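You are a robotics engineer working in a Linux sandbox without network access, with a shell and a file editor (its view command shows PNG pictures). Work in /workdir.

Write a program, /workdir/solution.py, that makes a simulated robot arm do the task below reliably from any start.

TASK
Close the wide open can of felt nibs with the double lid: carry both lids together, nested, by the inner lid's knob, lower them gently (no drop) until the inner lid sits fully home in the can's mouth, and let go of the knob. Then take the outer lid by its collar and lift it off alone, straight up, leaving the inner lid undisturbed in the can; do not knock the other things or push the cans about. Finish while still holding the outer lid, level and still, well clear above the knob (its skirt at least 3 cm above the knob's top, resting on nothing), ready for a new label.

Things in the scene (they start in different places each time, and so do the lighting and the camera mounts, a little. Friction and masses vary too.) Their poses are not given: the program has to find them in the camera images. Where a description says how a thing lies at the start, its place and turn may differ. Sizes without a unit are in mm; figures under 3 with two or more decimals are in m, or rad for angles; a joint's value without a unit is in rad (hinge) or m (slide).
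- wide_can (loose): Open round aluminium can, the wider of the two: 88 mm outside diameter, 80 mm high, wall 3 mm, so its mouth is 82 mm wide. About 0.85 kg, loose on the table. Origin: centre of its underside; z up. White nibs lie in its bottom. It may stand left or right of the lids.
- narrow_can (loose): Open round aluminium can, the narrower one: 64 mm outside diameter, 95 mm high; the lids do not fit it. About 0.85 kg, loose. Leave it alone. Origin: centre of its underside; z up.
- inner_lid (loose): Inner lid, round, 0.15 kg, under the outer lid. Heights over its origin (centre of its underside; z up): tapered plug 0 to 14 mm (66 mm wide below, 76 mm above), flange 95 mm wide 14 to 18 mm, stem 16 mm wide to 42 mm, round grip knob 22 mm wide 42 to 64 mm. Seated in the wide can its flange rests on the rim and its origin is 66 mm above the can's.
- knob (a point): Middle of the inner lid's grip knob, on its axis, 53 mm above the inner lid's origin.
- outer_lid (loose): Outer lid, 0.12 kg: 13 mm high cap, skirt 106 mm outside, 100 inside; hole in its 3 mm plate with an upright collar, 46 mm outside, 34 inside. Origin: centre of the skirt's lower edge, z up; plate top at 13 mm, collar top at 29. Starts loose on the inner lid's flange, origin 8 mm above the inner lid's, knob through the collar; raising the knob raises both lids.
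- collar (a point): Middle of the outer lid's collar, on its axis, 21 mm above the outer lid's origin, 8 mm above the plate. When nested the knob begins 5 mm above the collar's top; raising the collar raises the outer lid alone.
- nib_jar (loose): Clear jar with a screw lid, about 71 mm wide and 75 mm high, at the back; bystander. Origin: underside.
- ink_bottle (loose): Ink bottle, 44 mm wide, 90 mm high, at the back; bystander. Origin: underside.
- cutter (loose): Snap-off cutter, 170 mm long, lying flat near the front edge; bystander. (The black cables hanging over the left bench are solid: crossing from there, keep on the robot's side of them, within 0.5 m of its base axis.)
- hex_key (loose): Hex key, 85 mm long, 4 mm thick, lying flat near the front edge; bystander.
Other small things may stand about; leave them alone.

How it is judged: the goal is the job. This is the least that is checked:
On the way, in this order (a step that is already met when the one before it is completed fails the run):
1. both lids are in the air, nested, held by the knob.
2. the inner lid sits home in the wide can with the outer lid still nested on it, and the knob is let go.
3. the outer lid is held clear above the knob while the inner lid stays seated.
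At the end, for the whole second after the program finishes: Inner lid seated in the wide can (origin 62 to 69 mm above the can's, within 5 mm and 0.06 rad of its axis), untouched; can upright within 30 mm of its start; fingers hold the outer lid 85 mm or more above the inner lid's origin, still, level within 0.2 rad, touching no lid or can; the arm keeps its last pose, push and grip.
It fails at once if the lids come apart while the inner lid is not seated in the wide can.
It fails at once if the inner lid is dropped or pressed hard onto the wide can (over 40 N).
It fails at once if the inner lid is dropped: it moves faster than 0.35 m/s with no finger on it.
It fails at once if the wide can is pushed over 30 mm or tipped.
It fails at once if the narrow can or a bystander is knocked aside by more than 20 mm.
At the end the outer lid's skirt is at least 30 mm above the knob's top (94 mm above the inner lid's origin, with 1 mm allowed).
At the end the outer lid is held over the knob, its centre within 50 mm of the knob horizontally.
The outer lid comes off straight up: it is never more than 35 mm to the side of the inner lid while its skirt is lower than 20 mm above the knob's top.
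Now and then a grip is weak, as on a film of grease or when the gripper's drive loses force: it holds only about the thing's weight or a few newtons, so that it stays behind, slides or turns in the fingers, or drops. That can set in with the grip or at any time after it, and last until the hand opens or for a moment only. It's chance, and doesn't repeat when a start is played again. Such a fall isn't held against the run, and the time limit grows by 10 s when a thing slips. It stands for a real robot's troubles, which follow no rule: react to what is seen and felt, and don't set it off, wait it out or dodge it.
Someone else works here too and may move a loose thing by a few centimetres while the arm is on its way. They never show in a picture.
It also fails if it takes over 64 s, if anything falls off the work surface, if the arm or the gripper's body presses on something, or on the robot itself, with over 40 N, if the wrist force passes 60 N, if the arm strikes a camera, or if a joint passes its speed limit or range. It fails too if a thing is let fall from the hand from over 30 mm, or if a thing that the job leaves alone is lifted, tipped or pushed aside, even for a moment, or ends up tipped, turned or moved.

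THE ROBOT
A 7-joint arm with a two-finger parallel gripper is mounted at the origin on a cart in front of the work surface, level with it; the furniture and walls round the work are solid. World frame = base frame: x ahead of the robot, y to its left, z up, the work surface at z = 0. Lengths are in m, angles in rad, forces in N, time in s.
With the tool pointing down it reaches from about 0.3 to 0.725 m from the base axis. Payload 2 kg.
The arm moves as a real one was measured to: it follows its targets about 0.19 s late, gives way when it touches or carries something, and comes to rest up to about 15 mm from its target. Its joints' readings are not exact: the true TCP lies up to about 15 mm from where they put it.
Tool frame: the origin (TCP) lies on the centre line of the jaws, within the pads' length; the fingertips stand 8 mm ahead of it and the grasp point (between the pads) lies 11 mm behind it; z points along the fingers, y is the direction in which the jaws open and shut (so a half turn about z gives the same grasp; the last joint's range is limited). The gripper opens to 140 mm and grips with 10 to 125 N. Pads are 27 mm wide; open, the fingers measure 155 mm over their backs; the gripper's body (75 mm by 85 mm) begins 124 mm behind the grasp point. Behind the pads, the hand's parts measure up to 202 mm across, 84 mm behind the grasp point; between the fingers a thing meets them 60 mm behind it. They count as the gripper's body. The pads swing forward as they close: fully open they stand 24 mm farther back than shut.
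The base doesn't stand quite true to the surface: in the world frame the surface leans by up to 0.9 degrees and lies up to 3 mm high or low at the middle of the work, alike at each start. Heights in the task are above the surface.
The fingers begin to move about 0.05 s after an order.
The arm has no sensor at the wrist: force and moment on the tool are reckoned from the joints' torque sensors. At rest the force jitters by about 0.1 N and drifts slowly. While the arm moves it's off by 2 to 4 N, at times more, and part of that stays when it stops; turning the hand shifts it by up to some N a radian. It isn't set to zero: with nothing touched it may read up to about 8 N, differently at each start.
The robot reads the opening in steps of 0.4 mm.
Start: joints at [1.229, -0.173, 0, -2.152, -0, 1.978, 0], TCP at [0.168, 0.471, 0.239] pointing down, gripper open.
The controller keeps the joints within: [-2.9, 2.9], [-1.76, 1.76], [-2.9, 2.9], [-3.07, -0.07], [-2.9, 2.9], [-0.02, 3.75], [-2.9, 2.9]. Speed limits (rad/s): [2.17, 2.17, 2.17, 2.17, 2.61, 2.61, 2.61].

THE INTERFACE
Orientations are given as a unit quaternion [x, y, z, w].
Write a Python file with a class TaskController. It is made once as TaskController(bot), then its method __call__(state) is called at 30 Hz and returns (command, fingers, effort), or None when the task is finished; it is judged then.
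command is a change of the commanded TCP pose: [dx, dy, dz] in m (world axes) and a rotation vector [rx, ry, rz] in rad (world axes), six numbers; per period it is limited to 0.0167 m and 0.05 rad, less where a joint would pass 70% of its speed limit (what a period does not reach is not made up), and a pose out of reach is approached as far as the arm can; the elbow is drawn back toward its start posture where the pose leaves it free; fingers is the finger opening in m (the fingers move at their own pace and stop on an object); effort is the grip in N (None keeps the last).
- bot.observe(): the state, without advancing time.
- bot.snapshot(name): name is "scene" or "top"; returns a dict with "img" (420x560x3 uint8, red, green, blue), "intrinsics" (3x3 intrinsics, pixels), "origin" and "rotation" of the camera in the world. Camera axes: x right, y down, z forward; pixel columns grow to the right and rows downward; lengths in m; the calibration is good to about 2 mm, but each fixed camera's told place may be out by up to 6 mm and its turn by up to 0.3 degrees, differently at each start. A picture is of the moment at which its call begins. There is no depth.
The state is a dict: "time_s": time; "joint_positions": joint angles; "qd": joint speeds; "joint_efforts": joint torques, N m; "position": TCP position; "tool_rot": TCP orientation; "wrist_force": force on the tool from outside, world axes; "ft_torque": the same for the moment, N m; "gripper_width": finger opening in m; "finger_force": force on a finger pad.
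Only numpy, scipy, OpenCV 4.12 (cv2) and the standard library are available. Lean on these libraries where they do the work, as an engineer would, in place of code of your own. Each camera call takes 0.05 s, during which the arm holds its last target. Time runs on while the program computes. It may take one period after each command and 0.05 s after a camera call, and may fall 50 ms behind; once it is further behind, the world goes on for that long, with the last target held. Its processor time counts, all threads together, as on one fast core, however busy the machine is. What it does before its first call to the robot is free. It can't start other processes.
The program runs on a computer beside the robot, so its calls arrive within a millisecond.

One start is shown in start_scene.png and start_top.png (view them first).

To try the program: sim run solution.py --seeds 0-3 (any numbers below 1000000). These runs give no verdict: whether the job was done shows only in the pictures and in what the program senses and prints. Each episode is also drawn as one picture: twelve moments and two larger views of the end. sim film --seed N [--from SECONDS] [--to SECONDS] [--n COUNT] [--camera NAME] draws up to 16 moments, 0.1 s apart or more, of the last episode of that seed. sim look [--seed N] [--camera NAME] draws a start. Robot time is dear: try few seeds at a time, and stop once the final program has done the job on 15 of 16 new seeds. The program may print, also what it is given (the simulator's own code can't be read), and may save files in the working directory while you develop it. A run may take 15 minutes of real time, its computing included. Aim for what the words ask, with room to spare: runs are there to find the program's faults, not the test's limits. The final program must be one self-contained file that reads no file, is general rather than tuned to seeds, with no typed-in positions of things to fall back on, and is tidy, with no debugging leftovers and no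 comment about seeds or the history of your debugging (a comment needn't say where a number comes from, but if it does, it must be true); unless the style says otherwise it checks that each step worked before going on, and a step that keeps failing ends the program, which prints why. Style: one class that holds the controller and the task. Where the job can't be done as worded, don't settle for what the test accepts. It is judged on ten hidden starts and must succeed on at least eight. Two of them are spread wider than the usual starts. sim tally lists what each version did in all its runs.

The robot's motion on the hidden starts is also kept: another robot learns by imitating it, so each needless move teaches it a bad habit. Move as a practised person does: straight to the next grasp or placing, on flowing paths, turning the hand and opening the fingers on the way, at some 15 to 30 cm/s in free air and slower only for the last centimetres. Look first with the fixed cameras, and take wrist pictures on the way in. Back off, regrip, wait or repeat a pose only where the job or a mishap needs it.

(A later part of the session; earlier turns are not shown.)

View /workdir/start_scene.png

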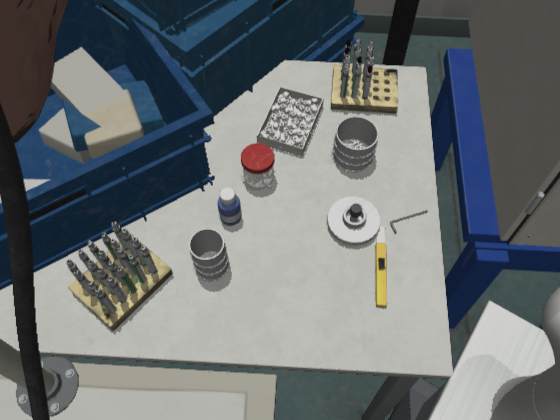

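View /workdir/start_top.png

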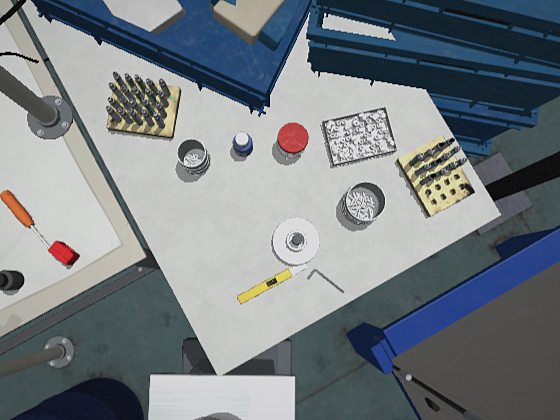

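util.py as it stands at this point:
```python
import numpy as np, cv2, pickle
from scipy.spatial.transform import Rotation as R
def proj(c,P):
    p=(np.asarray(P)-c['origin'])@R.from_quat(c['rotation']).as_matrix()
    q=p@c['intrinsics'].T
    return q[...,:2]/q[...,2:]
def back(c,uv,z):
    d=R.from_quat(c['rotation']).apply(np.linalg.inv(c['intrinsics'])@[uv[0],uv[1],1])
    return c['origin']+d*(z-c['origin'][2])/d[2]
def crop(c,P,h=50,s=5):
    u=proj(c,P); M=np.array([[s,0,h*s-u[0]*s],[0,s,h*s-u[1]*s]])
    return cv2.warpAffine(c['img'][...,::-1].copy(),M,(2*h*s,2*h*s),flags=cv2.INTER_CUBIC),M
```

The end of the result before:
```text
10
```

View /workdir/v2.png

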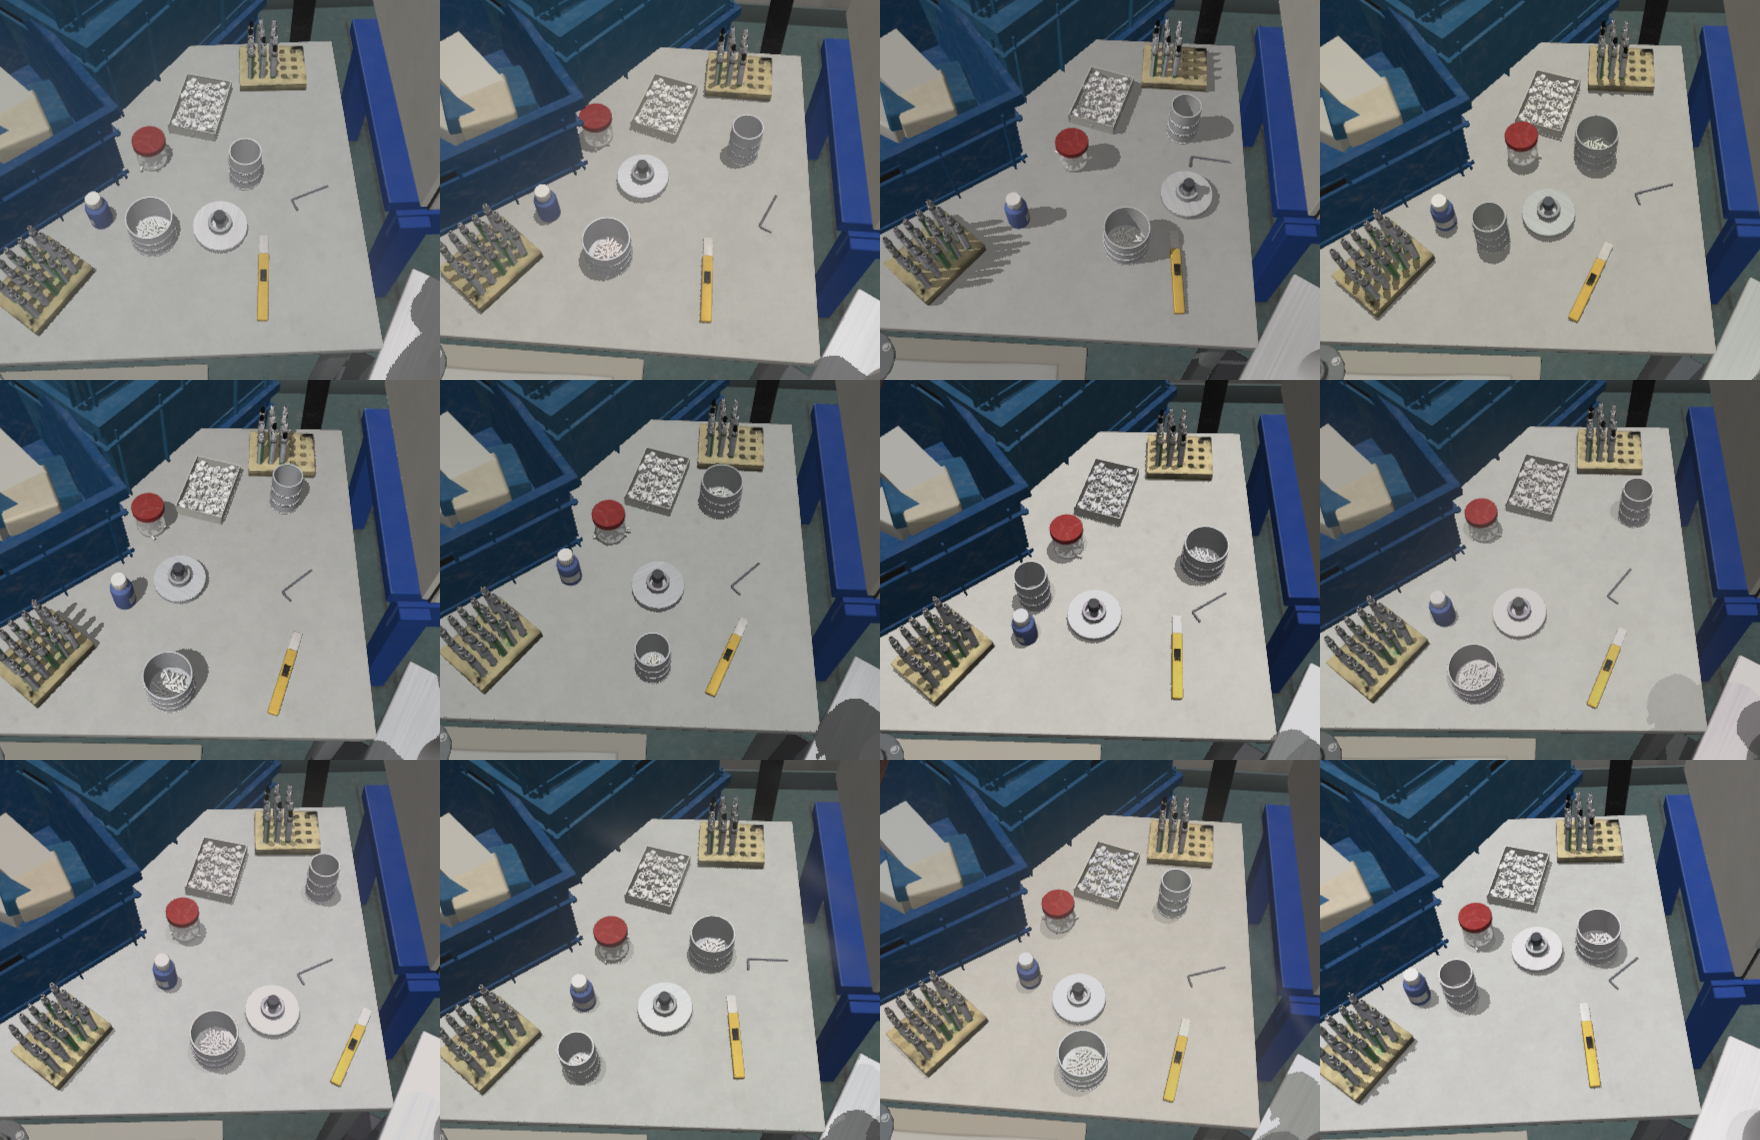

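```bash
cd /workdir; cat > vis.py <<'E'
from util import *
import glob,time
CELL=.0015
def view(c):
    return dict(c,log=np.log(c['img'].max(2).astype(np.float32)+10),P=c['intrinsics']@R.from_quat(c['rotation']).as_matrix().T)
def circle(r,z):
    a=np.linspace(0,2*np.pi,40,endpoint=False); return np.c_[r*np.cos(a),r*np.sin(a),np.full(40,z)]
def outline(v,at,pts,z,sign,open_above=None):
    ray=at+pts-v['origin']; flat=(v['origin']+ray*((at[2]+z-v['origin'][2])/ray[:,2:]))[:,:2]-at[:2]
    hull=cv2.convexHull(flat.astype(np.float32),returnPoints=False).ravel()
    a,b=hull,np.roll(hull,-1)
    d=flat[b]-flat[a]; w=np.full(len(a),float(sign))
    if open_above is not None:
        w[(pts[a,2]>open_above)&(pts[b,2]>open_above)]=0
        w[np.hypot(*d.T)<.0085]*=3
    s=(np.arange(24)+.5)/24
    P=(flat[a][:,None]+d[:,None]*s[:,None]).reshape(-1,2)
    N=np.repeat(np.c_[d[:,1],-d[:,0]]*w[:,None],24,0)
    return P,N
def score(v,at,half,z,P,N):
    k=int(np.abs(P).max()/CELL)+3; n=np.rint(np.broadcast_to(half,2)/CELL).astype(int)
    T=np.zeros((2*k+1,2*k+1,2),np.float32); ij=np.rint(P/CELL).astype(int)+k
    np.add.at(T,(ij[:,1],ij[:,0]),N/np.hypot(*N.T).sum())
    c=np.r_[at[:2]-(n+k)*CELL,at[2]+z]-v['origin']
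    H=v['P']@np.c_[[CELL,0,0],[0,CELL,0],c]
    im=cv2.warpPerspective(v['log'],H,tuple(2*(n+k)+1),flags=cv2.INTER_LINEAR|cv2.WARP_INVERSE_MAP,borderMode=cv2.BORDER_REPLICATE)
    gx,gy=cv2.Sobel(im,-1,1,0,scale=1/8),cv2.Sobel(im,-1,0,1,scale=1/8)
    m=cv2.dilate(cv2.magnitude(gx,gy),np.ones((3,3)))+.015
    return cv2.matchTemplate(cv2.merge([gx/m,gy/m]),T,cv2.TM_CCORR)
def peak(S,at):
    S=cv2.GaussianBlur(S,(3,3),.6)
    _,best,_,(j,i)=cv2.minMaxLoc(S[1:-1,1:-1]); i+=1;j+=1
    f=lambda a,b,c:np.clip(.5*(a-c)/min(a-2*b+c,-1e-6),-1,1)
    u=np.array([j+f(*S[i,j-1:j+2]),i+f(*S[i-1:i+2,j])])-(np.array(S.shape[::-1])-1)/2
    S2=S.copy(); cv2.circle(S2,(j,i),8,-1,-1)
    return at+np.r_[u*CELL,0],best,S2.max()
def ring(v,at,half,r,z,sign): return score(v,at,half,z,*outline(v,at,circle(r,z),z,sign))
def plate(v,at,h): return ring(v,at,h,.053,.021,-1)
def collar(v,at,h): return ring(v,at,h,.017,.037,1)
def knob(v,at,h): return score(v,at,h,.053,*outline(v,at,np.r_[circle(.011,.043),circle(.011,.062)],.053,1))
def lid(v,at,h): return (plate(v,at,h)+knob(v,at,h))/2
def can(v,at,h): return (ring(v,at,h,.0405,.08,1)+ring(v,at,h,.0445,.08,-1))/2
def fingers(v,st,at,h):
    Rm=R.from_quat(st['tool_rot']); w=st['gripper_width']/2; o=[]
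    for s in(-1,1):
        B=Rm.apply([[x,s*(w+y),z] for x in(-.0135,.0135) for y in(0,.007) for z in(.007,-.008)])
        o.append(outline(v,at,B,-.007,1,0))
    return score(v,at,h,-.007,*map(np.vstack,zip(*o)))
if __name__=='__main__':
    np.set_printoptions(precision=1,suppress=True)
    mid=np.array([.52,-.05,0]); H=np.array([.22,.36])
    def sh(r): return '%s %.2f/%.2f'%(r[0][:2]*1e3,r[1],r[2])
    for f in sorted(glob.glob('data/*.pkl')):
        d=pickle.load(open(f,'rb'))
        for n in('scene','top'):
            t=time.time(); v=view(d[n]); L=peak(lid(v,mid,H),mid); C=peak(can(v,mid,H),mid); t=time.time()-t
            rs=[peak(g(v,L[0],.008),L[0]) for g in(plate,collar,knob)]
            print(f[5:8],n[:3],'lid',sh(L),'can',sh(C),'|',*['%s %.2f'%((r[0]-L[0])[:2]*1e3,r[1]) for r in rs],'%.3f'%t)
    log,pics=pickle.load(open('m0.pkl','rb'))
    L=np.array([.503,-.06,0]);C=np.array([.611,.012,0])
    for d in pics:
        v=view(d['scene']); st=d['state']; p=st['position']; t=time.time()
        r=peak(fingers(v,st,p,.035),p)
        print(p*1e3,'fing',sh((r[0]-p,)+r[1:]),'lid',sh(peak(lid(v,L,.06),L)),'can',sh(peak(can(v,C,.06),C)),'%.3f'%(time.time()-t),'topcan',sh(peak(can(view(d['top']),C,.06),C)))
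E
python3 vis.py
```

```text
p0_ sce lid [504.7 -61.3] 0.63/0.22 can [614.3  10.4] 0.50/0.17 | [-0.1  0.3] 0.67 [ 7.  -5.2] 0.50 [-0.1 -0.3] 0.64 0.143
p0_ top lid [514.9 -60.4] 0.53/0.19 can [623.8  11.7] 0.56/0.16 | [-0.3 -0. ] 0.67 [0.1 0.1] 0.45 [ 0.7 -0.1] 0.42 0.130
p10 sce lid [ 622.9 -119.2] 0.64/0.22 can [576.2  58.8] 0.45/0.16 | [-0.2  0.4] 0.65 [0.2 0.5] 0.46 [0. 0.] 0.66 0.138
p10 top lid [ 622.1 -118.9] 0.57/0.19 can [575.6  58. ] 0.52/0.14 | [ 0.  -0.4] 0.64 [ 4.8 -4.8] 0.46 [0.1 0.5] 0.58 0.135
p11 sce lid [ 404.2 -191.8] 0.62/0.25 can [451.8 -32.4] 0.49/0.19 | [-0.1  0.4] 0.67 [0.1 0.4] 0.53 [ 0.  -0.4] 0.68 0.157
p11 top lid [ 400.7 -189.8] 0.57/0.22 can [448.5 -30.9] 0.53/0.14 | [ 0.2 -0.2] 0.65 [-0.1  0.1] 0.38 [-0.4  0.1] 0.57 0.128
p1_ sce lid [545.5 -63.4] 0.56/0.21 can [ 541.9 -243.4] 0.37/0.18 | [-0.1  0.2] 0.49 [ 7.5 -5.1] 0.48 [ 0.  -0.2] 0.62 0.112
p1_ top lid [539.2 -58.4] 0.42/0.21 can [ 535.1 -238.7] 0.41/0.16 | [-0.5 -0. ] 0.48 [-0.4 -0.3] 0.54 [0.5 0.2] 0.43 0.127
p2_ sce lid [614.8 -66.6] 0.59/0.25 can [505.9 129.6] 0.46/0.16 | [0.  0.5] 0.60 [ 0.8 -0.4] 0.52 [-0.1 -0.7] 0.57 0.152
p2_ top lid [624.1 -73.8] 0.52/0.24 can [514.  124.4] 0.53/0.19 | [0.1 0.1] 0.66 [4.3 5.8] 0.45 [ 0.2 -0.1] 0.50 0.145
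p3_ sce lid [549.2 -77.9] 0.58/0.24 can [ 551.4 -333.4] 0.45/0.16 | [-0.3  0.1] 0.57 [ 7.5 -5.6] 0.49 [ 0.1 -0.2] 0.65 0.137
p3_ top lid [546.9 -82.4] 0.53/0.21 can [ 548.7 -336.8] 0.45/0.15 | [0.1 0.2] 0.59 [7.5 0.4] 0.39 [ 0.1 -0. ] 0.52 0.138
p4_ sce lid [551.8 -25.1] 0.57/0.23 can [ 428.  -248.4] 0.40/0.18 | [0. 0.] 0.59 [ 1.4 -1.1] 0.46 [ 0.1 -0.2] 0.60 0.142
p4_ top lid [547.4 -24.2] 0.44/0.21 can [ 422.  -244.7] 0.39/0.21 | [ 0.1 -0.5] 0.36 [4.4 6.1] 0.33 [0.  0.5] 0.57 0.144
p5_ sce lid [556.6 -12.9] 0.57/0.23 can [553.7 143. ] 0.37/0.16 | [ 0.  -0.1] 0.60 [ 7.5 -4.4] 0.46 [ 0.2 -0.1] 0.60 0.138
p5_ top lid [553.7 -11. ] 0.41/0.23 can [551.4 144.5] 0.40/0.16 | [-0.5  0.2] 0.34 [2.6 6.5] 0.38 [0.4 0.1] 0.57 0.131
p6_ sce lid [428.3 -49.3] 0.60/0.21 can [490.5  66.6] 0.41/0.18 | [-0.2 -0. ] 0.65 [ 6.2 -5.2] 0.49 [-0.1 -0.1] 0.65 0.129
p6_ top lid [423.5 -51.4] 0.49/0.21 can [485.9  65.2] 0.43/0.14 | [ 0.2 -0.3] 0.46 [ 0.2 -0. ] 0.49 [-0.8 -0.3] 0.56 0.130
p7_ sce lid [501.8 -36.1] 0.60/0.21 can [ 490.5 -196.1] 0.42/0.16 | [-0.1  0.1] 0.63 [ 7.5 -4.4] 0.46 [-0. -0.] 0.60 0.140
p7_ top lid [508.4 -38.2] 0.49/0.21 can [ 497.6 -198.3] 0.48/0.17 | [ 0.4 -0. ] 0.51 [ 7.4 -2. ] 0.39 [-1.  -0.3] 0.52 0.143
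p8_ sce lid [565.  -11.4] 0.60/0.25 can [477.5  95.8] 0.41/0.16 | [-0. -0.] 0.59 [ 4.4 -5. ] 0.45 [0.2 0. ] 0.64 0.149
p8_ top lid [558.4 -11.4] 0.51/0.22 can [470.8  96.8] 0.48/0.15 | [-0.2  0.1] 0.54 [-1.   0.4] 0.48 [0.2 0.1] 0.61 0.161
p9_ sce lid [ 561.6 -147.6] 0.66/0.23 can [ 457.3 -217.5] 0.45/0.17 | [-0.1  0.3] 0.63 [0.1 0.2] 0.52 [0.1 0. ] 0.68 0.123
p9_ top lid [ 571.8 -149. ] 0.49/0.21 can [ 467.2 -218.9] 0.44/0.16 | [-0.3 -0.3] 0.60 [-0.  -0.3] 0.48 [0.4 0. ] 0.46 0.110
[167.6 471.1 238.9] fing [ 25.1 -30.6] 0.15/0.15 lid [504.6 -61.3] 0.66/0.15 can [614.2  10.5] 0.52/0.13 0.024 topcan [623.8  11.8] 0.54/0.17
[176.1 459.9 233.1] fing [-10.6 -34. ] 0.15/0.14 lid [504.6 -61.3] 0.66/0.15 can [614.2  10.5] 0.52/0.13 0.024 topcan [623.8  11.8] 0.54/0.16
[239.7 367.8 217.4] fing [-23.9 -15.1] 0.07/0.07 lid [504.6 -61.3] 0.66/0.15 can [614.2  10.5] 0.52/0.13 0.022 topcan [623.8  11.8] 0.54/0.16
[328.2 225.8 192.8] fing [-10.7 -13. ] 0.23/0.21 lid [504.6 -61.4] 0.56/0.15 can [614.2  10.5] 0.52/0.14 0.022 topcan [623.8  11.8] 0.53/0.17
[407.3  86.1 166.9] fing [-11.6   4.2] 0.54/0.28 lid [557.2 -23.3] 0.27/0.18 can [614.2  10.5] 0.40/0.09 0.021 topcan [623.8  11.8] 0.53/0.16
[473.6 -22.4 148.3] fing [-10.2   6.2] 0.69/0.53 lid [504.4 -61.3] 0.53/0.19 can [614.2  10.5] 0.52/0.13 0.024 topcan [624.   11.8] 0.37/0.16
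[500.2 -61.5 139.1] fing [-9.3  6.3] 0.69/0.47 lid [504.6 -61.4] 0.61/0.16 can [614.2  10.5] 0.52/0.13 0.020 topcan [624.   11.8] 0.21/0.16
[504.3 -62.8  94. ] fing [-10.3   7.3] 0.68/0.48 lid [504.6 -61.3] 0.54/0.18 can [614.2  10.5] 0.52/0.13 0.019 topcan [623.9  11.8] 0.28/0.12
[504.6 -63.2  93.7] fing [-10.2   6.4] 0.72/0.34 lid [504.4 -61.4] 0.51/0.22 can [614.2  10.5] 0.52/0.13 0.023 topcan [623.5  11.9] 0.29/0.10
[505.  -62.8  93.6] fing [-10.5   7.1] 0.56/0.38 lid [504.2 -61. ] 0.35/0.17 can [614.2  10.5] 0.52/0.14 0.022 topcan [623.6  11.7] 0.33/0.11
[505.1 -62.4  93.6] fing [-10.9   6.9] 0.53/0.30 lid [504.5 -61.3] 0.41/0.21 can [614.2  10.5] 0.52/0.13 0.024 topcan [623.7  11.5] 0.36/0.12
[614.2   8.2 166.9] fing [-10.2   7.4] 0.71/0.33 lid [504.8 -61.1] 0.63/0.19 can [614.1  10.7] 0.43/0.13 0.021 topcan [606.6 -39.5] 0.09/0.09
[613.3  12.2 167.1] fing [-10.1   7.5] 0.67/0.29 lid [504.8 -61.1] 0.63/0.19 can [614.4  10.3] 0.35/0.13 0.021 topcan [659.8  47.9] 0.09/0.07
```

```bash
cd /workdir; cat > solution.py <<'E'
"""Close the wide can with the double lid, then lift the outer lid off by its collar.

Things and fingers are located in the same camera, so the errors of the camera and of the
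joint readings cancel. The one direction that camera cannot tell, the hand's height, is felt
as the fingertips meet the collar on the way down to the knob.
"""
import cv2
import numpy as np
from scipy.spatial.transform import Rotation

KEEP = np.nan                   # in a target: leave this coordinate as planned

# Heights over the inner lid's origin, and widths.
PLATE_TOP, COLLAR_TOP, KNOB_BOTTOM, KNOB_TOP = 0.021, 0.037, 0.042, 0.064
PLATE_WIDTH, COLLAR_WIDTH, KNOB_WIDTH = 0.106, 0.046, 0.022
CAN_HEIGHT, CAN_WIDTH, CAN_MOUTH = 0.080, 0.088, 0.082
SEAT_HEIGHT = 0.066             # the seated inner lid's origin over the table
PLUG_LENGTH = 0.014
TALLEST_THING = 0.095
WORK_CENTRE, WORK_HALF = np.array([0.52, -0.05, 0.0]), np.array([0.22, 0.36])

# Hand.
TIP = 0.007                     # fingertips ahead of the TCP, jaws partly open
PAD_WIDTH, PAD_THICKNESS = 0.027, 0.007
KNOB_GAP = 0.037                # passes the knob, but not the collar
COLLAR_GAP = 0.064
GRIP = 40.0

# Motion.
LAG = 0.22                      # from planning a pose to the arm reaching it
TRIM_GAIN = 3.0                 # 1/s
MAX_STEP, MAX_TURN = 0.014, 0.04
TRAVEL_SPEED, CARRY_SPEED, FEEL_SPEED = 0.28, 0.22, 0.022
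TOUCH_FORCE = 4.0
TRIES = 4

# Vision.
CELL = 0.0015                   # grid on which outlines are matched
LOOK_PERIOD = 0.25
NUDGE = 0.06                    # how far a thing is looked for round its last place
LID_SCORE, CAN_SCORE, FINGER_SCORE, PLATE_SCORE = 0.36, 0.27, 0.45, 0.3


class TaskController:
    """The task is one generator, advanced once a period; it plans strokes which __call__ follows."""

    def __init__(self, bot):
        cv2.setNumThreads(1)
        self.bot = bot
        self.state = bot.observe()
        jaw = Rotation.from_quat(self.state["tool_rot"]).apply([0, 1, 0])
        self.command = np.append(self.tcp, np.arctan2(jaw[1], jaw[0]))  # x, y, z, jaw direction
        self.anchor = self.command.copy()   # the plan is the anchor plus the sum of the strokes
        self.strokes = []
        self.trim = np.zeros(3)             # makes up for the arm's sag and friction
        self.trimmed = np.ones(3)           # axes on which the trim is being adjusted
        self.last_time = self.now
        self.opening = self.state["gripper_width"]

        self.lid = self.can = None          # origins, as the scene camera sees them
        self.top_shift = np.zeros(3)        # from the top camera's view to the scene camera's
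        self.hand_shift = np.zeros(3)       # from the told TCP to the seen one
        self.held = np.zeros(3)             # from the told TCP to the origin of the carried lids
        self.height_doubt = 0.018
        self.last_look = -np.inf
        self.script = self._job()

    def __call__(self, state):
        self.state = state
        try:
            next(self.script)
        except StopIteration:
            return None
        except RuntimeError as why:
            print(f"Stopped: {why}")
            return None
        return self._follow_plan(), self.opening, GRIP

    @property
    def now(self):
        return self.state["time_s"]

    @property
    def tcp(self):
        return np.asarray(self.state["position"], float)

    # ------------------------------------------------------------------ the task

    def _job(self):
        self._survey()
        for _ in range(TRIES):
            yield from self._take_knob()
            if (yield from self._carry_to_can()) and (yield from self._seat_lids()):
                break
            yield from self._find_slipped_lids()
        else:
            raise RuntimeError("the lids keep slipping from the fingers")
        for _ in range(TRIES):
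            if (yield from self._take_collar()) and (yield from self._lift_outer_lid()):
                print("Done: the can is closed and the outer lid is held above the knob.")
                return
        raise RuntimeError("the outer lid keeps slipping from the fingers")

    def _survey(self):
        scene, top = self._picture("scene"), self._picture("top")
        self.lid = self._find_lid(scene, WORK_CENTRE, WORK_HALF)
        self.can = self._find_can(scene, WORK_CENTRE, WORK_HALF)
        if self.lid is None or self.can is None:
            raise RuntimeError("the lids or the wide can are not in sight")
        self.camera = scene["origin"]
        can_from_top = self._find_can(top, self.can, 0.03)
        if can_from_top is None:
            raise RuntimeError("the two cameras disagree about the wide can")
        self.top_shift = self.can - can_from_top

    def _take_knob(self):
        """Come down astride the knob until the collar is felt, then grip just above it."""
        def over_lid(tip_height):
            return self.lid + [0, 0, tip_height + TIP] - self.hand_shift

        def look():
            scene = self._picture("scene")
            self._track_hand(scene)
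            seen = self._find_lid(scene, self.lid, NUDGE)
            if seen is not None:
                self.lid = seen
            return seen is not None

        for _ in range(TRIES):
            self.opening = KNOB_GAP
            hover = KNOB_TOP + self.height_doubt + 0.006
            self._arc(over_lid(hover), TALLEST_THING + 0.03, TRAVEL_SPEED)
            yield from self._home_in(look, lambda: over_lid(hover), 0.003)
            slow_from = over_lid(COLLAR_TOP + self.height_doubt)[2]
            if not (yield from self._feel_down(slow_from, slow_from - 2 * self.height_doubt - 0.004)):
                continue
            height_shift = self.lid[2] + COLLAR_TOP + TIP - self.tcp[2]
            if abs(height_shift - self.hand_shift[2]) > self.height_doubt + 0.003:
                continue
            self.hand_shift[2] = height_shift
            grasp_height = self.tcp[2] + 0.004
            self._move([KEEP, KEEP, grasp_height, KEEP], 0.05, 0.15)
            if not look() or self._distance(over_lid(0), self.tcp) > 0.012:
                continue
            self.height_doubt = 0.007
            self._move([*over_lid(0)[:2], KEEP, KEEP], 0.05, 0.15)
            yield from self._wait(LAG)
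            self.trimmed[:] = 1
            yield from self._wait(1.0, lambda: self.tcp[2] > grasp_height - 0.002 and self._off_plan() < 0.003)
            if (yield from self._grip(KNOB_WIDTH)):
                self.held = self.lid - self.tcp
                return
        raise RuntimeError("the knob could not be gripped")

    def _carry_to_can(self):
        """Bring the plug over the can's mouth; False if the lids slip away."""
        def over_can():
            return self.can + [0, 0, CAN_HEIGHT + 0.014] - self.held

        def look():
            scene = self._picture("scene")
            self._track_held_lids(scene)
            self._track_can(scene)

        self.trimmed[:] = 1
        self._arc(over_can(), TALLEST_THING + 0.015 - self.held[2], CARRY_SPEED)
        return (yield from self._home_in(look, over_can, 0.002, KNOB_WIDTH))

    def _seat_lids(self):
        """Lower the plug into the mouth until the flange rests on the rim; False if the lids slip away."""
        for _ in range(TRIES):
            seat = SEAT_HEIGHT - self.held[2]
            touched = yield from self._feel_down(seat + PLUG_LENGTH + 0.006, seat - 0.012, KNOB_WIDTH)
            if not self._holds(KNOB_WIDTH):
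                return False
            if touched and self.tcp[2] < seat + PLUG_LENGTH / 2:
                self.lid = self.can + [0, 0, SEAT_HEIGHT]
                self.plate_height = min(self.tcp[2], seat + 0.003) - (COLLAR_TOP - PLATE_TOP) - 0.003
                return True
            if not ((yield from self._uncover_can()) and (yield from self._carry_to_can())):
                return False
        raise RuntimeError("the inner lid does not go home in the can")

    def _uncover_can(self):
        """Draw the lids out of the scene camera's line of sight and find the can again."""
        self.trimmed[:] = 1
        away = self.tcp[:2] - self.camera[:2]
        height = TALLEST_THING + 0.03 - self.held[2]
        self._arc(np.append(self.tcp[:2] + 0.06 * away / np.linalg.norm(away), height), height, CARRY_SPEED)
        yield from self._wait(self._time_left() + LAG)
        seen = self._find_can(self._picture("scene"), self.can, NUDGE)
        if seen is not None:
            self.can = seen
        return self._holds(KNOB_WIDTH)

    def _find_slipped_lids(self):
        self._brake()
        self.opening = KNOB_GAP
        yield from self._wait(0.5)
        seen = self._find_lid(self._picture("scene"), WORK_CENTRE, WORK_HALF)
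        if seen is None:
            raise RuntimeError("the lids slipped and are not in sight")
        self.lid = seen

    def _take_collar(self):
        """Let go, sink past the knob to just above the plate and grip the collar."""
        self.opening = COLLAR_GAP
        yield from self._wait(0.1)
        self.trimmed[:] = 1
        self._move([KEEP, KEEP, self.plate_height + 0.003, KEEP], 0.08, 0.3)
        yield from self._wait(self._time_left() + LAG)
        return (yield from self._grip(COLLAR_WIDTH))

    def _lift_outer_lid(self):
        """Straight up, slowly while the knob is inside the collar; False if the lid slips away."""
        self.trimmed[:] = 1
        start = self._goal()[2]
        past_knob = self._move([KEEP, KEEP, start + 0.045, KEEP], 0.05, 0.3)
        self._move([KEEP, KEEP, start + 0.108, KEEP], 0.12, 0.4, past_knob - 0.35)
        yield from self._wait(self._time_left() + LAG + 0.1, lambda: not self._holds(COLLAR_WIDTH))
        if not self._holds(COLLAR_WIDTH):
            self._brake()
            return False
        self.trimmed[:] = 0
        self._picture("scene")
        yield from self._wait(0.3)
        return self._holds(COLLAR_WIDTH)

    # ------------------------------------------------------------------ skills

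    def _home_in(self, look, target, tolerance, width=None):
        """Follow the plan, bending it toward what is seen, until the hand is over the target."""
        deadline = self.now + self._time_left() + 4.0
        while self.now < deadline:
            if width and not self._holds(width):
                return False
            if self.now > self.last_look + LOOK_PERIOD:
                look()
                if self._distance(target(), self._goal()) > 0.001:
                    self._move([*target()[:2], KEEP, KEEP], 0.12, 0.3)
            if self._time_left() < 0.1 and self._distance(target(), self.tcp) < tolerance:
                break
            yield
        return True

    def _feel_down(self, slow_from, floor, width=None):
        """Sink until something pushes back, and stop there; False if nothing does above the floor."""
        self.trimmed[2] = 0
        rush = self._move([KEEP, KEEP, slow_from, KEEP], 0.06, 0.25) if self._goal()[2] > slow_from else 0.25
        self._move([KEEP, KEEP, floor, KEEP], FEEL_SPEED, 0.25, rush - 0.25)
        forces = []
        while self._time_left() > -LAG and (not width or self._holds(width)):
            forces.append(self.state["wrist_force"][2])
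            if len(forces) > 8 and min(forces[-2:]) > np.median(forces[-24:-5]) + TOUCH_FORCE:
                self.anchor, self.strokes = np.append(self._plan(self.now)[:2], [self.tcp[2], self._goal()[3]]), []
                self.trimmed[:] = 0
                return True
            yield
        return False

    def _grip(self, width):
        """Close on a thing of this width; True if it is there."""
        self.trimmed[:] = 0
        self.opening = width - 0.014
        yield from self._wait(0.8, lambda: self._holds(width) and self.state["finger_force"] > GRIP / 2)
        yield from self._wait(0.1)
        return self._holds(width)

    def _holds(self, width):
        return abs(self.state["gripper_width"] - width) < 0.004

    def _wait(self, seconds, until=lambda: False):
        end = self.now + seconds
        while self.now < end and not until():
            yield

    # ------------------------------------------------------------------ motion

    def _move(self, target, speed, ramp, delay=0.0):
        """Add a smooth stroke to the plan, overlapping those under way; returns the time to its end."""
        shift = np.nan_to_num(np.asarray(target, float) - self._goal())
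        cruise = max(np.linalg.norm(shift[:3]) / speed, abs(shift[3]) / 0.8, 0.05)
        self.strokes.append((self.now + delay, cruise, ramp, shift))
        return delay + cruise + ramp

    def _arc(self, target, clear, speed):
        """Plan a flowing path: up to the clear height if below it, across, and down to the target."""
        self.trimmed[:] = 1
        goal, start = self._goal(), 0.0
        if self._distance(target, goal) < 0.012:
            clear = target[2]
        if goal[2] < clear:
            start = self._move([KEEP, KEEP, clear, KEEP], 0.18, 0.45) - 0.45
        sight = target[:2] - self.camera[:2]
        jaw = np.arctan2(sight[1], sight[0]) + np.pi / 2        # both fingers in the camera's view
        arrive = self._move([target[0], target[1], KEEP, jaw], speed, 0.6, start)
        sink = abs(self._goal()[2] - target[2]) / 0.11 + 0.5
        self._move([KEEP, KEEP, target[2], KEEP], 0.11, 0.5, max(arrive + 0.2 - sink, start))

    def _brake(self):
        """Let every stroke under way run out from now, and drop those not begun."""
        strokes = []
        for start, cruise, ramp, shift in self.strokes:
            run = min(self.now - start, cruise)
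            if run > 0:
                strokes.append((start, run, ramp, shift * run / cruise))
        self.strokes = strokes

    def _plan(self, time):
        def run(t, ramp):       # way covered at unit speed, reached over the ramp
            u = np.clip(t / ramp, 0, 1)
            return ramp * (u ** 3 - u ** 4 / 2) + max(t - ramp, 0)

        return self.anchor + sum(shift * (run(time - start, ramp) - run(time - start - cruise, ramp)) / cruise
                                 for start, cruise, ramp, shift in self.strokes)

    def _goal(self):
        return self.anchor + sum(shift for *_, shift in self.strokes)

    def _time_left(self):
        return max((start + cruise + ramp for start, cruise, ramp, _ in self.strokes), default=self.now) - self.now

    def _off_plan(self):
        return self._distance(self._goal(), self.tcp)

    def _follow_plan(self):
        period, self.last_time = min(self.now - self.last_time, 0.1), self.now
        error = np.clip(self._plan(self.now - LAG)[:3] - self.tcp, -0.005, 0.005)
        self.trim = np.clip(self.trim + TRIM_GAIN * period * self.trimmed * error, -0.025, 0.025)
        step = self._plan(self.now) + np.append(self.trim, 0) - self.command
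        step /= max(1.0, np.linalg.norm(step[:3]) / MAX_STEP, abs(step[3]) / MAX_TURN)
        self.command += step
        return np.array([*step[:3], 0.0, 0.0, step[3]])

    @staticmethod
    def _distance(a, b):
        """Horizontal distance."""
        return np.hypot(a[0] - b[0], a[1] - b[1])

    # ------------------------------------------------------------------ vision

    def _picture(self, name):
        state = self.bot.observe()
        shot = self.bot.snapshot(name)
        self.state = self.bot.observe()
        self.last_look = self.now
        return {"state": state, "origin": np.asarray(shot["origin"], float),
                "light": np.log(shot["img"].max(axis=2).astype(np.float32) + 10),
                "projection": shot["intrinsics"] @ Rotation.from_quat(shot["rotation"]).as_matrix().T}

    def _find_lid(self, view, near, reach):
        knob = np.vstack([self._circle(KNOB_WIDTH, KNOB_BOTTOM + 0.001), self._circle(KNOB_WIDTH, KNOB_TOP - 0.002)])
        return self._locate(view, near, reach, LID_SCORE,
                            [(knob, "dark"), (self._circle(PLATE_WIDTH, PLATE_TOP), "bright")])

    def _find_can(self, view, near, reach):
        return self._locate(view, near, reach, CAN_SCORE,
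                            [(self._circle(CAN_MOUTH - 0.001, CAN_HEIGHT), "dark"),
                             (self._circle(CAN_WIDTH + 0.001, CAN_HEIGHT), "bright")])

    def _track_can(self, scene):
        """Notice if the can has been moved, in whichever camera still sees it."""
        seen = self._find_can(scene, self.can, NUDGE)
        if seen is None:
            seen = self._find_can(self._picture("top"), self.can - self.top_shift, NUDGE)
            seen = None if seen is None else seen + self.top_shift
        if seen is not None and self._distance(seen, self.can) > 0.003:
            self.can = seen

    def _track_hand(self, view):
        state = view["state"]
        tool, half_gap = Rotation.from_quat(state["tool_rot"]), state["gripper_width"] / 2
        tips = [(tool.apply([[x, side * (half_gap + y), z] for x in (-PAD_WIDTH / 2, PAD_WIDTH / 2)
                             for y in (0, PAD_THICKNESS) for z in (TIP, TIP - 0.015)]), "finger")
                for side in (-1, 1)]
        seen = self._locate(view, state["position"] + self.hand_shift * [0, 0, 1], 0.035, FINGER_SCORE, tips)
        if seen is not None:
            self.hand_shift = seen - state["position"]

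    def _track_held_lids(self, view):
        tcp = view["state"]["position"]
        seen = self._locate(view, tcp + self.held, 0.012, PLATE_SCORE,
                            [(self._circle(PLATE_WIDTH, PLATE_TOP), "bright")])
        if seen is not None:
            self.held = seen - tcp

    @staticmethod
    def _circle(width, height):
        angle = np.linspace(0, 2 * np.pi, 40, endpoint=False)
        return np.column_stack([width / 2 * np.cos(angle), width / 2 * np.sin(angle), np.full(40, height)])

    def _locate(self, view, near, reach, least_score, parts):
        """Slide convex parts horizontally round a place; where their outlines fit best, or None."""
        score = np.mean([self._outline_score(view, near, reach, *part) for part in parts], axis=0)
        score = cv2.GaussianBlur(score, (3, 3), 0.6)
        _, best, _, (col, row) = cv2.minMaxLoc(score)
        self.debug = best
        if best < least_score or not (0 < row < score.shape[0] - 1 and 0 < col < score.shape[1] - 1):
            return None
        fine = [0.5 * (a - c) / min(a - 2 * b + c, -1e-6)
                for a, b, c in (score[row, col - 1:col + 2], score[row - 1:row + 2, col])]
        cells = np.add([col, row], fine) - (np.array(score.shape[::-1]) - 1) / 2
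        return near + np.append(cells * CELL, 0)

    @staticmethod
    def _outline_score(view, near, reach, corners, kind):
        """Share of a part's outline that has an edge of the right sense, for each place on a grid."""
        level = corners[:, 2].mean()
        rays = near + corners - view["origin"]
        flat = (view["origin"] + rays * (near[2] + level - view["origin"][2]) / rays[:, 2:] - near)[:, :2]
        first = cv2.convexHull(flat.astype(np.float32), returnPoints=False).ravel()
        second = np.roll(first, -1)
        sides = flat[second] - flat[first]
        normals = sides[:, ::-1] * ([-1, 1] if kind == "bright" else [1, -1])
        if kind == "finger":    # its upper end runs on into the hand, so its short tip must count more
            normals[np.linalg.norm(sides, axis=1) < PAD_THICKNESS + 0.0015] *= 3
            normals[(corners[first, 2] > level) & (corners[second, 2] > level)] = 0
        points = flat[first] + sides * np.linspace(0.02, 0.98, 25)[:, None, None]
        radius = int(np.abs(flat).max() / CELL) + 3
        cells = np.rint(points / CELL).astype(int) + radius
        template = np.zeros((2 * radius + 1, 2 * radius + 1, 2), np.float32)
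        np.add.at(template, (cells[..., 1], cells[..., 0]), normals / np.linalg.norm(normals, axis=1).sum() / 25)

        half = np.rint(np.broadcast_to(reach, 2) / CELL).astype(int) + radius
        corner = near + np.append(-half * CELL, level) - view["origin"]
        to_image = view["projection"] @ np.column_stack([[CELL, 0, 0], [0, CELL, 0], corner])
        plane = cv2.warpPerspective(view["light"], to_image, tuple(2 * half + 1),
                                    flags=cv2.INTER_LINEAR | cv2.WARP_INVERSE_MAP, borderMode=cv2.BORDER_REPLICATE)
        gx, gy = cv2.Sobel(plane, -1, 1, 0, scale=1 / 8), cv2.Sobel(plane, -1, 0, 1, scale=1 / 8)
        strength = cv2.dilate(cv2.magnitude(gx, gy), np.ones((3, 3))) + 0.015
        return cv2.matchTemplate(cv2.merge([gx / strength, gy / strength]), template, cv2.TM_CCORR)
E
cat > tail.py <<'E'

import pickle as _pk, os as _os, sys as _sys
_Base=TaskController
class _Bot:
    def __init__(s,b,o): s.b=b; s.o=o
    def observe(s): return s.b.observe()
    def snapshot(s,n):
        st=s.b.observe(); r=s.b.snapshot(n); s.o.pics.append((n,st,r)); return r
class TaskController(_Base):
    def __init__(s,bot):
        s.pics=[]; s.log=[]; s.ev=[]; s.ph=None
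        super().__init__(_Bot(bot,s))
    def _locate(s,view,near,reach,least,parts):
        k=[]; o=cv2.minMaxLoc
        def spy(a): r=o(a); k.append(r[1]); return r
        cv2.minMaxLoc=spy
        try: r=super()._locate(view,near,reach,least,parts)
        finally: cv2.minMaxLoc=o
        s.ev.append((view['state']['time_s'],_sys._getframe(1).f_code.co_name,len(s.pics)-1,k[0],None if r is None else r.copy(),np.array(view['state']['position'])))
        return r
    def __call__(s,st):
        r=super().__call__(st)
        g=s.script; ph=[]
        while g is not None and getattr(g,'gi_frame',None): ph.append(g.gi_code.co_name); g=g.gi_yieldfrom
        s.log.append(dict(st=st,ph='/'.join(ph[1:]),plan=s._plan(st['time_s']),lag=s._plan(st['time_s']-LAG),cmd=s.command.copy(),trim=s.trim.copy(),held=s.held.copy(),hs=s.hand_shift.copy(),lid=s.lid,can=s.can,op=s.opening))
        if r is None or (st['time_s']>62 and not s.ph):
            s.ph=1
            for n in('scene','top'): s.bot.snapshot(n)
            _os.makedirs('runs',exist_ok=True)
            f='runs/%d_%d.pkl'%tuple(np.abs(s.pics[0][2]['origin'][:2]*1e5)); _pk.dump((s.log,s.pics,s.ev),open(f,'wb')); print('LOG',f)
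        return r
E
cat > go.sh <<'E'
cat solution.py tail.py > dev.py; sim run dev.py --seeds $1 > out.txt; cat out.txt | grep -v -e 'drawn' -e 'printed:'
awk '/^seed [0-9]+:/{s=$2; sub(":","",s)} /LOG/{system("mv "$2" runs/s"s".pkl")}' out.txt
E
cat > show.py <<'E'
from util import *
import sys
np.set_printoptions(precision=1,suppress=True,linewidth=200)
log,pics,ev=pickle.load(open('runs/s%s.pkl'%sys.argv[1],'rb'))
step=int(sys.argv[2]); t0,t1=(float(sys.argv[3]),float(sys.argv[4])) if len(sys.argv)>3 else (0,99)
rows=[]
for l in log[::step]:
    s=l['st']; rows.append((s['time_s'],'%-32s p%s err%s trim%s F%s w%.1f ff%.1f'%(l['ph'],s['position']*1e3,(s['position']-l['lag'][:3])*1e3,l['trim']*1e3,s['wrist_force'],s['gripper_width']*1e3,s['finger_force'])))
for t,n,i,sc,r,p in ev: rows.append((t,'      * %s %s#%d %.2f %s'%(n,pics[i][0],i,sc,None if r is None else (r-p*('track' in n))*1e3)))
for t,r in sorted(rows,key=lambda x:x[0]):
    if t0<=t<=t1: print('%.2f'%t,r)
E
bash go.sh 0; python3 show.py 0 2
```

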